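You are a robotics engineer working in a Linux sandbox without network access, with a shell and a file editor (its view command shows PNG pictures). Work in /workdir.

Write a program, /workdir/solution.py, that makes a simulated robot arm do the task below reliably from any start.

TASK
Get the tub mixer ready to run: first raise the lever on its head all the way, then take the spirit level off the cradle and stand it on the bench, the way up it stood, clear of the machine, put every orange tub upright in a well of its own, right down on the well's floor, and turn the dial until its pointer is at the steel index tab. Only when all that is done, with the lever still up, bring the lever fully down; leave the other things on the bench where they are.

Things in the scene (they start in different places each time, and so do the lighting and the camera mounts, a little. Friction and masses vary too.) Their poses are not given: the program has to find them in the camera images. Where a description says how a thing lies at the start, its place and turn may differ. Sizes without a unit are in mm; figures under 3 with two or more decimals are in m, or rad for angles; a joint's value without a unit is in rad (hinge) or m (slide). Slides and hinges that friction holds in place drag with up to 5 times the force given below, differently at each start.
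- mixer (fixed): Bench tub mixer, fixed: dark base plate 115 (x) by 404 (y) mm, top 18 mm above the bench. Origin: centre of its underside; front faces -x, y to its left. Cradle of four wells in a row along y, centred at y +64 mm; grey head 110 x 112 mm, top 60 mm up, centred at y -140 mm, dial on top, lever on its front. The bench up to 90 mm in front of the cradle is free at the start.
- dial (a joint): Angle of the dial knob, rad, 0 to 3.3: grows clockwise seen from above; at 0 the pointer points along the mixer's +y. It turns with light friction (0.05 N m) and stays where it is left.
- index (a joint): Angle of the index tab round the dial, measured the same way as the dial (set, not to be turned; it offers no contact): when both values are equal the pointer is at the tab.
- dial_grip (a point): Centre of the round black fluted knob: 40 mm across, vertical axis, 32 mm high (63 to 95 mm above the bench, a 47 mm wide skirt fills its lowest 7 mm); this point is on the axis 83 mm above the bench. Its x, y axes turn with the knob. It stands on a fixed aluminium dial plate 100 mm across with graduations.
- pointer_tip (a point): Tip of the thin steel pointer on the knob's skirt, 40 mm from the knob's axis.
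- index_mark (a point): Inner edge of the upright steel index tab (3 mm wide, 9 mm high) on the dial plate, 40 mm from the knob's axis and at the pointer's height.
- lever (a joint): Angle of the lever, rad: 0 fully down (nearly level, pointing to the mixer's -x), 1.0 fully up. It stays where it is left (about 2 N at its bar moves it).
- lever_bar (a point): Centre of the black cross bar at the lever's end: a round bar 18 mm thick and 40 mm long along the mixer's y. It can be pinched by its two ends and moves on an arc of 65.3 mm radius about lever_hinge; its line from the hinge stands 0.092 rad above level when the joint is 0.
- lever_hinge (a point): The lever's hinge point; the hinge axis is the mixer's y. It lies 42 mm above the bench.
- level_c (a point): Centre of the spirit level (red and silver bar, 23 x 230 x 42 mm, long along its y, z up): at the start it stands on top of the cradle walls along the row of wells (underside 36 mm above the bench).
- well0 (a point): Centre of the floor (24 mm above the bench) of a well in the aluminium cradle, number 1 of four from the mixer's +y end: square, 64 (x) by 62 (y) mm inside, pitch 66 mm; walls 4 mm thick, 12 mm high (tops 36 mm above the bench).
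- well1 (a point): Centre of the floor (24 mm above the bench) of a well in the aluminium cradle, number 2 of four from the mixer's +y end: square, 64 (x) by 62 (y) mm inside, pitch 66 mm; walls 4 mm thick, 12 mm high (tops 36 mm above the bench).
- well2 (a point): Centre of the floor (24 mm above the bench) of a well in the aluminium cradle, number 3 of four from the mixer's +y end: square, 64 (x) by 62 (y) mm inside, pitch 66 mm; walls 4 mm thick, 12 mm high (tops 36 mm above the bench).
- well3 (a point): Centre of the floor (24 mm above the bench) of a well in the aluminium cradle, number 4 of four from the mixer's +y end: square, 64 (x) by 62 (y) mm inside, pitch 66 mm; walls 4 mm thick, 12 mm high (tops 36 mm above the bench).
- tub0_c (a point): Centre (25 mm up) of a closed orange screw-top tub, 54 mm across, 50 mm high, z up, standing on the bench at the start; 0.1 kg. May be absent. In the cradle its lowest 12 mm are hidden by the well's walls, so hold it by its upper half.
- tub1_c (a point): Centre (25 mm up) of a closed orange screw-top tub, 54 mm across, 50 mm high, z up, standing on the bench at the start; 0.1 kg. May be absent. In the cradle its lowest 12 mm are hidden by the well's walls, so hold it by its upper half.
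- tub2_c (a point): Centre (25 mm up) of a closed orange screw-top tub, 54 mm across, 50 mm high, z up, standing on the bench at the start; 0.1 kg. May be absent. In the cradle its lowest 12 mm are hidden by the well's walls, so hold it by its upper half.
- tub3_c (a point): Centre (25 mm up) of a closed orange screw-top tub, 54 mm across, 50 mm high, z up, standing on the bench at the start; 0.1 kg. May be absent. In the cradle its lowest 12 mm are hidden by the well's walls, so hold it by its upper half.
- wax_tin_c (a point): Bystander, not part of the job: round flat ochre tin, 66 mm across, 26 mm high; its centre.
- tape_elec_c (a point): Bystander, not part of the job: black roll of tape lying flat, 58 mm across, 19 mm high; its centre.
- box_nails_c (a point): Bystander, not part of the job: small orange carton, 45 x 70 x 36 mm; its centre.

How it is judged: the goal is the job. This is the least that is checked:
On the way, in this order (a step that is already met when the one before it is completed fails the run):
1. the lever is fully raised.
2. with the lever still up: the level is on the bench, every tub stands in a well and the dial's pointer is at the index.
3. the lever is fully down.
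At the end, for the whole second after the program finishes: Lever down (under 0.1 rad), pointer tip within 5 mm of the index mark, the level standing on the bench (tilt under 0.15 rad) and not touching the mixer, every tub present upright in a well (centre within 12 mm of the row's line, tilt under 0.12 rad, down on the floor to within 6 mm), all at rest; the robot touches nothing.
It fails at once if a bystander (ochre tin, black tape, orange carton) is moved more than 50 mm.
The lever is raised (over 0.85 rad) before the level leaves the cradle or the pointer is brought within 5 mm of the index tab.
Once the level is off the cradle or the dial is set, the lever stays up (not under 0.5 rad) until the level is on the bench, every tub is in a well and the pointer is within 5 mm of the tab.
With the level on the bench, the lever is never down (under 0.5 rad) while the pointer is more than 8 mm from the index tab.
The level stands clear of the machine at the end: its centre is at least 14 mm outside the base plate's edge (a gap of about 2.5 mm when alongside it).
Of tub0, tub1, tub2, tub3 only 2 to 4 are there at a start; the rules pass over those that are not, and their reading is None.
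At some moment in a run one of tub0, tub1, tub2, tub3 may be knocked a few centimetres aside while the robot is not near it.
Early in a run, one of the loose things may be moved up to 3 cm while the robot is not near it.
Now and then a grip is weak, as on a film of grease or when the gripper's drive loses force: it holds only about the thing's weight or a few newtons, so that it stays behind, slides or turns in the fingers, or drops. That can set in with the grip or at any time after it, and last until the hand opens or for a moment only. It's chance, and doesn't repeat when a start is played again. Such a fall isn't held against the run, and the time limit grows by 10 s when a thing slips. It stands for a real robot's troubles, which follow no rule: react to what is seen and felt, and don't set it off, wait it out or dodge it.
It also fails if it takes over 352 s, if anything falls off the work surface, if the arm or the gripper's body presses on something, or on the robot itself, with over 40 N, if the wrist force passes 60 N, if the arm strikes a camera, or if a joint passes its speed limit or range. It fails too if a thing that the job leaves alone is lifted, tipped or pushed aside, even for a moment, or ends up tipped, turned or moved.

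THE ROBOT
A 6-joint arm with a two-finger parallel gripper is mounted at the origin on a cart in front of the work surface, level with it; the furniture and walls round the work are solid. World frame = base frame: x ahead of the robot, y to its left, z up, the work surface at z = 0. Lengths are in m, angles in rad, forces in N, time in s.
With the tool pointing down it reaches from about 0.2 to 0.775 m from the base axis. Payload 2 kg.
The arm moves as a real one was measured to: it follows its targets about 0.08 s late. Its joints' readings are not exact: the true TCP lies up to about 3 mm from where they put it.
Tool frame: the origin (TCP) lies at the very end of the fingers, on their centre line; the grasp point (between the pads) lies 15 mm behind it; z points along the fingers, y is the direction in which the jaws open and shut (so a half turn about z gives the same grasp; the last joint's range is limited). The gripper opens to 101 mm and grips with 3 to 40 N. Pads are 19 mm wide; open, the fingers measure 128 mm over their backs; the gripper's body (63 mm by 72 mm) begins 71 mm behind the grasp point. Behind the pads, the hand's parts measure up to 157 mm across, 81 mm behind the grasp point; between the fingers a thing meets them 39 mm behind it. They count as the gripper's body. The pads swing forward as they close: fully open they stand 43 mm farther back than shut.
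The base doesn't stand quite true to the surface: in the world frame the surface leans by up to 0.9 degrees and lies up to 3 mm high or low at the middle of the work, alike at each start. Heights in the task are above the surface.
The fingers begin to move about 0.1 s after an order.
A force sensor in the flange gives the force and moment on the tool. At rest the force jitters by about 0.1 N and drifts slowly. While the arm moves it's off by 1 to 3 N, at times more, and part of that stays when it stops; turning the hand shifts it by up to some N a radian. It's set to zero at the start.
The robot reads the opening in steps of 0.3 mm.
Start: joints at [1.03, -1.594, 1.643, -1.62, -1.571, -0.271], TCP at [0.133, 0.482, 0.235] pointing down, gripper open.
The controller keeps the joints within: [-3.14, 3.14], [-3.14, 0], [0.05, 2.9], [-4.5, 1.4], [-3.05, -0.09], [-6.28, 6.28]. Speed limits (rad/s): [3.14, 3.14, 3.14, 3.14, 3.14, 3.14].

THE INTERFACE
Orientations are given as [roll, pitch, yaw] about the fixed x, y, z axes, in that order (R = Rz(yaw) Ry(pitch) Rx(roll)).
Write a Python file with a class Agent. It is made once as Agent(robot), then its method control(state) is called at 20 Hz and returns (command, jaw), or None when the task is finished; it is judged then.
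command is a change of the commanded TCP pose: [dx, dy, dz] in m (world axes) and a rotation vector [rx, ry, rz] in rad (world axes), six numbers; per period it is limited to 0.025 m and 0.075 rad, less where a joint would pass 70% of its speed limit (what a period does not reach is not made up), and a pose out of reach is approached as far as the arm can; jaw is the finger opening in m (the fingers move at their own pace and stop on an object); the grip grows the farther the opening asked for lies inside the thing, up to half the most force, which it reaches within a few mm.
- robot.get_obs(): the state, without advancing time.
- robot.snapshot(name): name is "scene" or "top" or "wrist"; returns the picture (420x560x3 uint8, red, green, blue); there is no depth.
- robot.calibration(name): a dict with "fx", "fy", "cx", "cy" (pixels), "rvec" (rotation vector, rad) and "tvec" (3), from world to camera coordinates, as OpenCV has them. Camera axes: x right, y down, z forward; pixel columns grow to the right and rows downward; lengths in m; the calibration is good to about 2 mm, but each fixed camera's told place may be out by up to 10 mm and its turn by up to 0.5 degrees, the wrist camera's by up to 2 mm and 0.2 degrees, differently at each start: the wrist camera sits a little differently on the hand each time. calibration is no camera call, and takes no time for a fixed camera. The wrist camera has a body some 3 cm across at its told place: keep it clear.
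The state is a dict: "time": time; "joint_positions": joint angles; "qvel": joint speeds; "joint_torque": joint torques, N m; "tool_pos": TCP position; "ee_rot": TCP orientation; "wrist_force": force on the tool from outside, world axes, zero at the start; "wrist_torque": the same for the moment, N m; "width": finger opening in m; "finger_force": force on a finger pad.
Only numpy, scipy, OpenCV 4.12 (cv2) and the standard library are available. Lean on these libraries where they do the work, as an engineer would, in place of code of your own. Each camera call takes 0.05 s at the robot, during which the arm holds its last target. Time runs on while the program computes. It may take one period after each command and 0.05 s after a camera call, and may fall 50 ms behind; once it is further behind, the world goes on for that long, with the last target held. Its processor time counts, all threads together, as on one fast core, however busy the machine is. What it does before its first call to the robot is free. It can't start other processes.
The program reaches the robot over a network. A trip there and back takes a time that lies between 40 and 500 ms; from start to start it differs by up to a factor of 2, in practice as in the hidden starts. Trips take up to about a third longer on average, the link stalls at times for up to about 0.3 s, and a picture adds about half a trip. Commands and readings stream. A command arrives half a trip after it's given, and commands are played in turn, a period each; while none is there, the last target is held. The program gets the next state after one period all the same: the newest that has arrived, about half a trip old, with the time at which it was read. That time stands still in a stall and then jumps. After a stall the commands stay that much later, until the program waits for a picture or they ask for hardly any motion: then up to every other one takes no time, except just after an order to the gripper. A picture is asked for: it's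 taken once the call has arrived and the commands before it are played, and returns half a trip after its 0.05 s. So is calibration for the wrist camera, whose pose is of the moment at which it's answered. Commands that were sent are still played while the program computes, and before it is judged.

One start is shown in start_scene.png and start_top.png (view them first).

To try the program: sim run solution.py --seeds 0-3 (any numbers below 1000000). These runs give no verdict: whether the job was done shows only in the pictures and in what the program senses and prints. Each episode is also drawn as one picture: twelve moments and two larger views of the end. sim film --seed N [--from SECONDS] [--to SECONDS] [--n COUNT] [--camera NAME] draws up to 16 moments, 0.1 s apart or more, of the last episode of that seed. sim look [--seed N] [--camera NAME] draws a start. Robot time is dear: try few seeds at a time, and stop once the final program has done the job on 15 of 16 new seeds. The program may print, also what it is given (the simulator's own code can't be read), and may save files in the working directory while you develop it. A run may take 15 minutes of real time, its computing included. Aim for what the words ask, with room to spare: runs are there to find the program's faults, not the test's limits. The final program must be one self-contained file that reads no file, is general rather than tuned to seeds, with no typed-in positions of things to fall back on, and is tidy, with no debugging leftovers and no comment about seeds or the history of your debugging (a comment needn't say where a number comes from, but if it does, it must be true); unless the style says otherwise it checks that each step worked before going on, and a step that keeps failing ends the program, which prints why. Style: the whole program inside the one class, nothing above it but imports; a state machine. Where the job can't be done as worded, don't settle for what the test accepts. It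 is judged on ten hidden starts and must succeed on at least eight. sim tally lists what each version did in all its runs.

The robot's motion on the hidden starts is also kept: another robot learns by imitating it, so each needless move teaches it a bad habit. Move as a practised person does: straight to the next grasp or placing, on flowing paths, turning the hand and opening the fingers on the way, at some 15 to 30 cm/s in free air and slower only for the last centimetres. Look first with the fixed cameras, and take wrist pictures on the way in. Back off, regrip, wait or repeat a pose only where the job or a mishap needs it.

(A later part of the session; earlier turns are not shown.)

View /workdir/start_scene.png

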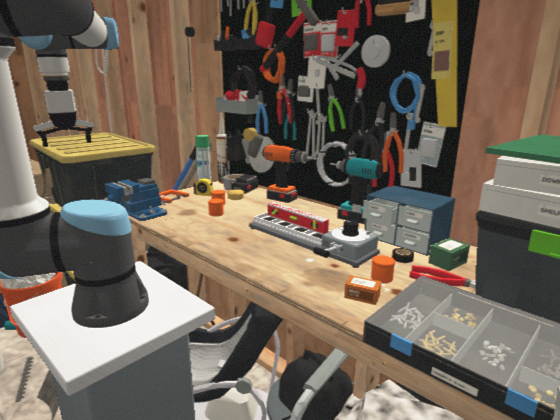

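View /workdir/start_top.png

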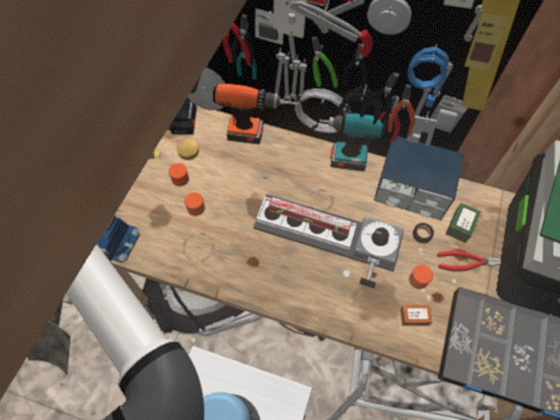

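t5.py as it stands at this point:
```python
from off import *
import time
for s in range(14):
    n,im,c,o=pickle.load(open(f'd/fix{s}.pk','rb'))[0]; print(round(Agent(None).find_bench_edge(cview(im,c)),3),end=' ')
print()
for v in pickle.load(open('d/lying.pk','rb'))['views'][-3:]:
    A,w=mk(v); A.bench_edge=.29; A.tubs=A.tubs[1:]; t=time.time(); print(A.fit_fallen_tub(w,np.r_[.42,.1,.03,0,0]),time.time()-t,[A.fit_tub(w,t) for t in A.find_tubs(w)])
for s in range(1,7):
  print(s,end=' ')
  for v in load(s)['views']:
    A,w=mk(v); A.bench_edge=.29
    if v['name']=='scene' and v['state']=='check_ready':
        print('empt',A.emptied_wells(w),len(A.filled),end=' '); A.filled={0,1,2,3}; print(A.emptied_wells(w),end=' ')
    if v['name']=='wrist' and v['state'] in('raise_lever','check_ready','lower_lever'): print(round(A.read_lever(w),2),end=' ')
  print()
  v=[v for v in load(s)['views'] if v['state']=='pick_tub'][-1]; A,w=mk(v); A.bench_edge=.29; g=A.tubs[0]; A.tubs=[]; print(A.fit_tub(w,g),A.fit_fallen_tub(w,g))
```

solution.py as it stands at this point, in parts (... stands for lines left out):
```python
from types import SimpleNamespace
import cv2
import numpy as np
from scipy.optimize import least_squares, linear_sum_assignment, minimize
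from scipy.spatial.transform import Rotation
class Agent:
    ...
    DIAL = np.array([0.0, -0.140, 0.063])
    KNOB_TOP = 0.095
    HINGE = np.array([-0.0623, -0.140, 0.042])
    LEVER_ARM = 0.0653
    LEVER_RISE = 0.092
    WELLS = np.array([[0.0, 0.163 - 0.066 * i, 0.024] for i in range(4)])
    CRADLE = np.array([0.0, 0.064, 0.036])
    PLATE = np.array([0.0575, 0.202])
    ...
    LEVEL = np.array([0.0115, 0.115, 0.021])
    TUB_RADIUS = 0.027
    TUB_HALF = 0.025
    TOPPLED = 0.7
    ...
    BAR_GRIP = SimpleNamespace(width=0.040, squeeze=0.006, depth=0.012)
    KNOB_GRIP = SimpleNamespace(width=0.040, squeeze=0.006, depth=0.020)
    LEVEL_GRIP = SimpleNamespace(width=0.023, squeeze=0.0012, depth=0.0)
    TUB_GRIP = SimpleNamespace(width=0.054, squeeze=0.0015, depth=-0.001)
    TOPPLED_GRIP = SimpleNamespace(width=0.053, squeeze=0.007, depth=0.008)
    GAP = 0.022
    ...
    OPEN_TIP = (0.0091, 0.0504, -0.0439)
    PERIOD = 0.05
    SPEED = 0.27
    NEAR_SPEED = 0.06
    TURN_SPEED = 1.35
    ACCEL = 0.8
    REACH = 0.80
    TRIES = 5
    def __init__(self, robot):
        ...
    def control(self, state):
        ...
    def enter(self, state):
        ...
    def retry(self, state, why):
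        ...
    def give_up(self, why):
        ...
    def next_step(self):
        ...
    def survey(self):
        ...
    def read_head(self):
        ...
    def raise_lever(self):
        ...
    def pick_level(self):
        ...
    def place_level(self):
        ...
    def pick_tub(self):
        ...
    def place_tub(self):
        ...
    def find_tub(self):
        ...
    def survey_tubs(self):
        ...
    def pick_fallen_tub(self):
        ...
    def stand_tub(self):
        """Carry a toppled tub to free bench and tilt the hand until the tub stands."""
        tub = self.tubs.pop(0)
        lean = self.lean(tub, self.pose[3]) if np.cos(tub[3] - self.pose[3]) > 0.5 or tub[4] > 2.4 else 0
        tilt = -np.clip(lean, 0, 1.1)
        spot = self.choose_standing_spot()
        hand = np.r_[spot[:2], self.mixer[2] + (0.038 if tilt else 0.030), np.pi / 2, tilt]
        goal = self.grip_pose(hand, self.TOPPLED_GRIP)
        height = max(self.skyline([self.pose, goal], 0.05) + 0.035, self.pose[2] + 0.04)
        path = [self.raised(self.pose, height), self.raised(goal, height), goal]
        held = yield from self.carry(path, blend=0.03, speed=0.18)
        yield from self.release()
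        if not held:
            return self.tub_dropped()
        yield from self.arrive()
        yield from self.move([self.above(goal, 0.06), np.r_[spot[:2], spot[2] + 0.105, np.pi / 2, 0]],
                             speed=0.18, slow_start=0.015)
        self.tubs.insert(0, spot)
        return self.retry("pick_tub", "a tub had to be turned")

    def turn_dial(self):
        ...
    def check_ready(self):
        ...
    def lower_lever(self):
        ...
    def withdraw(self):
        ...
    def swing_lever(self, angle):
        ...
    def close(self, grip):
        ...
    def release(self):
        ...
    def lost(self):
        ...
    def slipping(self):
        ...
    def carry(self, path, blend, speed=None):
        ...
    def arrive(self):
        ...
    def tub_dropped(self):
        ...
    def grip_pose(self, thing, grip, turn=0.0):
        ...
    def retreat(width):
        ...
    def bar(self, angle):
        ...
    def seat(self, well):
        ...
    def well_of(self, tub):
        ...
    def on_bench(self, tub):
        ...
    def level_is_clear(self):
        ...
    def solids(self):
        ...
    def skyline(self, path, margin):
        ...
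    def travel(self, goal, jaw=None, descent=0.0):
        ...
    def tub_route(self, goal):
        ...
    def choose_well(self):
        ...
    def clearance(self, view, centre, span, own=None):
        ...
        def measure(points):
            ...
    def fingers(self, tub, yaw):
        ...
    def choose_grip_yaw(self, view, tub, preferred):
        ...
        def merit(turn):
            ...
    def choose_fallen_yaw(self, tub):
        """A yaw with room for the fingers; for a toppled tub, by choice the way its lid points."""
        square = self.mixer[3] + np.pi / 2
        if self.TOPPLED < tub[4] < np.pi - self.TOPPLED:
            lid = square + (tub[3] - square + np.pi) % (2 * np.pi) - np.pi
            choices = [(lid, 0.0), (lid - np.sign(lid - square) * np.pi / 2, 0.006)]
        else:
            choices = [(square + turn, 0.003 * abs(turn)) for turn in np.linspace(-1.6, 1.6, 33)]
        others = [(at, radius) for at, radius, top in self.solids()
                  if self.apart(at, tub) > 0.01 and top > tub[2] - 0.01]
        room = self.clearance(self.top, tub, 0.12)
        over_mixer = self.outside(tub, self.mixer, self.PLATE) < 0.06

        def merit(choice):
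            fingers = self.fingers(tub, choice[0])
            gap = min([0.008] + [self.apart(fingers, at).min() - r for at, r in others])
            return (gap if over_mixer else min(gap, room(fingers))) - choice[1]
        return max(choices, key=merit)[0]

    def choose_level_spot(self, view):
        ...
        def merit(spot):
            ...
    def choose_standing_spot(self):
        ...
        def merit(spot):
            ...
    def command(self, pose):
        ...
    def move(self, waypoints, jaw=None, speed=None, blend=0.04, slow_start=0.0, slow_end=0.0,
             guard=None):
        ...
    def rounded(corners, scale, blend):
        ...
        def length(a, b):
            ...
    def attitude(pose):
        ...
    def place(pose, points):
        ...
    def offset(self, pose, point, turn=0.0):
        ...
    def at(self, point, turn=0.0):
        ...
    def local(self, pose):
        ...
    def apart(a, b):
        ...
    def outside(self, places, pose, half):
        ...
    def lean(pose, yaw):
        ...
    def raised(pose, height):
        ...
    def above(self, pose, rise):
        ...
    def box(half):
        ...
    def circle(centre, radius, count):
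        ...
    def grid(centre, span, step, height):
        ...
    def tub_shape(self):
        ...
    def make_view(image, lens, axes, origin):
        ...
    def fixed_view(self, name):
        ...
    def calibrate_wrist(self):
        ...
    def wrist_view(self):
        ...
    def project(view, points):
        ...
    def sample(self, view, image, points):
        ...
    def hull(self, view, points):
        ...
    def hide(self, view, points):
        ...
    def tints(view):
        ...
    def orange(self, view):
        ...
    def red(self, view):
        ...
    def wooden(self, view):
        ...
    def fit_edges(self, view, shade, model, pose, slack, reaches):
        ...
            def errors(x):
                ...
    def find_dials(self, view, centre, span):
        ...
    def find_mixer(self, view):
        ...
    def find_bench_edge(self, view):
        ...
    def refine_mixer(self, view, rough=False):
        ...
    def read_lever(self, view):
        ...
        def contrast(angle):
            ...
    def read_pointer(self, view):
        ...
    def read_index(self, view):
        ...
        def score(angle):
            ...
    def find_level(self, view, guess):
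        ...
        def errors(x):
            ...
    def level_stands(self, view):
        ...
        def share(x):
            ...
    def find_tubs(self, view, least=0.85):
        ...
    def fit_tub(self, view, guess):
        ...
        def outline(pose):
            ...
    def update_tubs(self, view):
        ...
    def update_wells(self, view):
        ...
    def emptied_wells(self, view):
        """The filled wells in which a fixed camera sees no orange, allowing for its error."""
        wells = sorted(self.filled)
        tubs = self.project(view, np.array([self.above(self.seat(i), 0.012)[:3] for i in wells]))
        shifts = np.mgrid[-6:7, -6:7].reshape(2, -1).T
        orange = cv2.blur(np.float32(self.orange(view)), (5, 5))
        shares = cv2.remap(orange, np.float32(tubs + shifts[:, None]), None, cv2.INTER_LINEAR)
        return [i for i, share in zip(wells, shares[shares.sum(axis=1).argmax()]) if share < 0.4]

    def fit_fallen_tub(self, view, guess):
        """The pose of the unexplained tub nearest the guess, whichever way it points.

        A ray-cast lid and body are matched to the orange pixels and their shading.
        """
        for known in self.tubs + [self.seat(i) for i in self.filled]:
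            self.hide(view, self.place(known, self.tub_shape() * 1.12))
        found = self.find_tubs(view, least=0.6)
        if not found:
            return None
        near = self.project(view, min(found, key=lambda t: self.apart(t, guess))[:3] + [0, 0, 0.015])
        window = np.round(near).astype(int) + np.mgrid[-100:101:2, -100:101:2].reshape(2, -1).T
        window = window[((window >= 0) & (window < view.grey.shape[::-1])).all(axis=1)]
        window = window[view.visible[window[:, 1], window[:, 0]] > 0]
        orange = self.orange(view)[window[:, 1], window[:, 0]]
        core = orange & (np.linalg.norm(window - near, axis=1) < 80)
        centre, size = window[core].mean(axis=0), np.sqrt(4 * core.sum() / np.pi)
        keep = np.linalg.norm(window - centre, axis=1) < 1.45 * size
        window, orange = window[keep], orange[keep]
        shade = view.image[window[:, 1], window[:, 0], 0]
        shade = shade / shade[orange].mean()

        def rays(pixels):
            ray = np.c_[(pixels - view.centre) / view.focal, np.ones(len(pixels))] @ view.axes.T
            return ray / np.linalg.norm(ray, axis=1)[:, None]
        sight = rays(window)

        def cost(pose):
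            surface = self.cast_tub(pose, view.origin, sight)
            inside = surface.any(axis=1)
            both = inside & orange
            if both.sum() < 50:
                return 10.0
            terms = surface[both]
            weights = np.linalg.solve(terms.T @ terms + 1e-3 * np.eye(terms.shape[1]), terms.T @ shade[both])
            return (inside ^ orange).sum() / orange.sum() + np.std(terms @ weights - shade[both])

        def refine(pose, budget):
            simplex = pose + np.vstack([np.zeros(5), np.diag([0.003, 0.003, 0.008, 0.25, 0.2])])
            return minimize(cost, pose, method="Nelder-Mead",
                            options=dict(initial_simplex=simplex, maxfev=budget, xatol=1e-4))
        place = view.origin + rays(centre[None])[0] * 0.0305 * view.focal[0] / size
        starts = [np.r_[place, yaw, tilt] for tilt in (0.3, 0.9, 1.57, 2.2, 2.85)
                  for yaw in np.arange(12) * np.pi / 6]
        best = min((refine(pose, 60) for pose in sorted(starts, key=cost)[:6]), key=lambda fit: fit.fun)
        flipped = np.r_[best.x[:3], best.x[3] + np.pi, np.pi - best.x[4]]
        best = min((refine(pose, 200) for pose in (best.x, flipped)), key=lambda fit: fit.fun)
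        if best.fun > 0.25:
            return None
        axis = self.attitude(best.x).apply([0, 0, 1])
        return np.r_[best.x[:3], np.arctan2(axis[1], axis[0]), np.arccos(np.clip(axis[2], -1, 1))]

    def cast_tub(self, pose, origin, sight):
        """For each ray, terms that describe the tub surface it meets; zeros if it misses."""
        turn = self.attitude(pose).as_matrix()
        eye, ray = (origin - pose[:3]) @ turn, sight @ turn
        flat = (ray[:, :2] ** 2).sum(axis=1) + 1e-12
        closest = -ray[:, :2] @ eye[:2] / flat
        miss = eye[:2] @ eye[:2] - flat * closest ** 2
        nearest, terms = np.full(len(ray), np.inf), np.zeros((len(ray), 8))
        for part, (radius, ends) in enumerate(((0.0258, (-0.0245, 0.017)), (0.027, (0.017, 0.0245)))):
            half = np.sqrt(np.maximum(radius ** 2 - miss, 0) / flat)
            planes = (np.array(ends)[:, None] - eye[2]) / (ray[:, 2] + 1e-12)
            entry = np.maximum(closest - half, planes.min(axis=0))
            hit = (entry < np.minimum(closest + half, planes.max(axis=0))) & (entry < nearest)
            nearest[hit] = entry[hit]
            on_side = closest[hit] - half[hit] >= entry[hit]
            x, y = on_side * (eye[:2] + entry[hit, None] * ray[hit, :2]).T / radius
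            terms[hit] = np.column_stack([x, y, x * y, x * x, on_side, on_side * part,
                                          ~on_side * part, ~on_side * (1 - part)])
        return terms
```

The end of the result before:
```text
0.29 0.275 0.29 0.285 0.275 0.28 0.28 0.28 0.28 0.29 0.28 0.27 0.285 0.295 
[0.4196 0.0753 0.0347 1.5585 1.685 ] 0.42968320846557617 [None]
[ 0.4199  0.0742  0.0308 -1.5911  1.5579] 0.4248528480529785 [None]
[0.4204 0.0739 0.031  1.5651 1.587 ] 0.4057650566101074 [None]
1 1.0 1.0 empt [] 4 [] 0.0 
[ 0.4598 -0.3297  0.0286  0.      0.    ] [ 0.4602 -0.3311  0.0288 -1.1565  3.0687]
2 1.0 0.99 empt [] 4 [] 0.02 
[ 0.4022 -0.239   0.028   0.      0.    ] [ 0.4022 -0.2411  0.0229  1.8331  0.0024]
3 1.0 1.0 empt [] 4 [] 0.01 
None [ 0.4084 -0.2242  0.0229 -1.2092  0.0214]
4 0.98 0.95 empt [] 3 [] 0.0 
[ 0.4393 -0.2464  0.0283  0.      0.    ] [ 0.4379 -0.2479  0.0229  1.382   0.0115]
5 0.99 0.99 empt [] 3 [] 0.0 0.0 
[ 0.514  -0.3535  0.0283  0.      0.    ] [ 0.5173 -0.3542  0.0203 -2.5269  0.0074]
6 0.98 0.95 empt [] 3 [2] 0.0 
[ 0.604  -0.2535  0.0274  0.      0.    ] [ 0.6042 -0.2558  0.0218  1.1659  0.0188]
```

```bash
cd /workdir; cat > ed.py <<'E'
s=open('solution.py').read()
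def rep(a,b):
    global s
    assert s.count(a)==1,(s.count(a),a)
    s=s.replace(a,b)
def between(a,b,new):
    global s
    i=s.index(a); j=s.index(b,i); s=s[:i]+new+s[j:]
def save(): open('solution.py','w').write(s)
E
python3 - <<'E'
exec(open('ed.py').read())
between("        starts = [np.r_[place","    def cast_tub",'''        starts = [np.r_[place, yaw, tilt] for tilt in (0.15, 0.5, 1.0, 1.57)
                  for yaw in np.arange(12) * np.pi / 6]
        best = min((refine(pose, 70) for pose in sorted(starts, key=cost)[:7]), key=lambda fit: fit.fun)
        best = refine(best.x, 200)
        if best.fun > 0.25:
            return None
        axis = self.attitude(best.x).apply([0, 0, 1])
        up, down = (np.r_[best.x[:3], np.arctan2(a[1], a[0]), np.arccos(np.clip(a[2], -1, 1))]
                    for a in sorted((axis, -axis), key=lambda a: -a[2]))
        return up if up[4] < self.TOPPLED else max(up, down, key=lambda pose: self.seam(view, pose))

    def seam(self, view, tub):
        """How clearly the picture shows the edge of a lid where this pose puts it."""
        eye = self.attitude(tub).inv().apply(view.origin - tub[:3])
        angles, heights = np.meshgrid(np.arctan2(eye[1], eye[0]) + np.linspace(-0.8, 0.8, 21),
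                                      np.arange(0.012, 0.0206, 0.0005))
        band = np.dstack([0.0265 * np.cos(angles), 0.0265 * np.sin(angles), heights])
        shade = self.sample(view, view.image[..., 0], self.place(tub, band))
        return np.median(abs(shade[2:] - shade[:-2]).max(axis=0))

''')
rep("((0.0258, (-0.0245, 0.017)), (0.027, (0.017, 0.0245)))","((0.0256, (-0.0238, 0.017)), (0.0268, (0.017, 0.0238)))")
between("        tubs = self.project(view, np.array([self.above","    def fit_fallen_tub",'''        lids = np.array([self.circle(self.seat(i)[:3] + [0, 0, 0.022], 0.021, 12) for i in wells])
        pixels = self.project(view, lids)
        orange = np.float32(self.orange(view))
        shares = max((cv2.remap(orange, np.float32(pixels + shift), None, cv2.INTER_LINEAR).mean(axis=1)
                      for shift in np.mgrid[-6:7, -7:8].reshape(2, -1).T), key=sum)
        return [i for i, share in zip(wells, shares) if share < 0.7]

''')
rep("        lean = self.lean(tub, self.pose[3]) if np.cos(tub[3] - self.pose[3]) > 0.5 or tub[4] > 2.4 else 0\n        tilt = -np.clip(lean, 0, 1.1)\n",
"        tilt = -min(tub[4], 1.1) if np.cos(tub[3] - self.pose[3]) > 0.5 else 0.0\n")
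rep('''        """Carry a toppled tub to free bench and tilt the hand until the tub stands."""''','''        """Carry a toppled tub to free bench and tilt the hand until the tub stands.

        One that had to be taken by its ends is laid down there, to be taken again.
        """''')
rep("if self.TOPPLED < tub[4] < np.pi - self.TOPPLED:","if tub[4] > self.TOPPLED:")
save()
E
sed -i 's/,time.time()-t,/,[round(float(A.seam(w,np.r_[.42,.074,.031,y,1.57]))) for y in (-1.57,1.57)],time.time()-t,/' t5.py; python3 t5.py
```

```text
0.29 0.275 0.29 0.285 0.275 0.28 0.28 0.28 0.28 0.29 0.28 0.27 0.285 0.295 
[ 0.4199  0.075   0.0329 -1.5783  1.5629] [59, 2] 0.4049074649810791 [None]
[ 0.4201  0.0742  0.0312 -1.5702  1.5737] [56, 2] 0.4124581813812256 [None]
[ 0.4199  0.0744  0.031  -1.5866  1.599 ] [49, 2] 0.391416072845459 [None]
1 1.0 1.0 empt [] 4 [] 0.0 
[ 0.4598 -0.3297  0.0286  0.      0.    ] [ 0.4604 -0.3317  0.0243  1.3288  0.0134]
2 1.0 0.99 empt [] 4 [] 0.02 
[ 0.4022 -0.239   0.028   0.      0.    ] [ 0.4022 -0.2404  0.0255  1.4062  0.0091]
3 1.0 1.0 empt [] 4 [] 0.01 
None [ 0.4085 -0.2259  0.0251  1.528   0.0731]
4 0.98 0.95 empt [] 3 [2] 0.0 
[ 0.4393 -0.2464  0.0283  0.      0.    ] [ 0.4383 -0.2473  0.0254  0.2297  0.0097]
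5 0.99 0.99 empt [] 3 [2] 0.0 0.0 
[ 0.514  -0.3535  0.0283  0.      0.    ] [ 0.5159 -0.354   0.0241  1.1973  0.0069]
6 0.98 0.95 empt [] 3 [2] 0.0 
[ 0.604  -0.2535  0.0274  0.      0.    ] [ 0.6043 -0.2548  0.0244  1.7593  0.0092]
```

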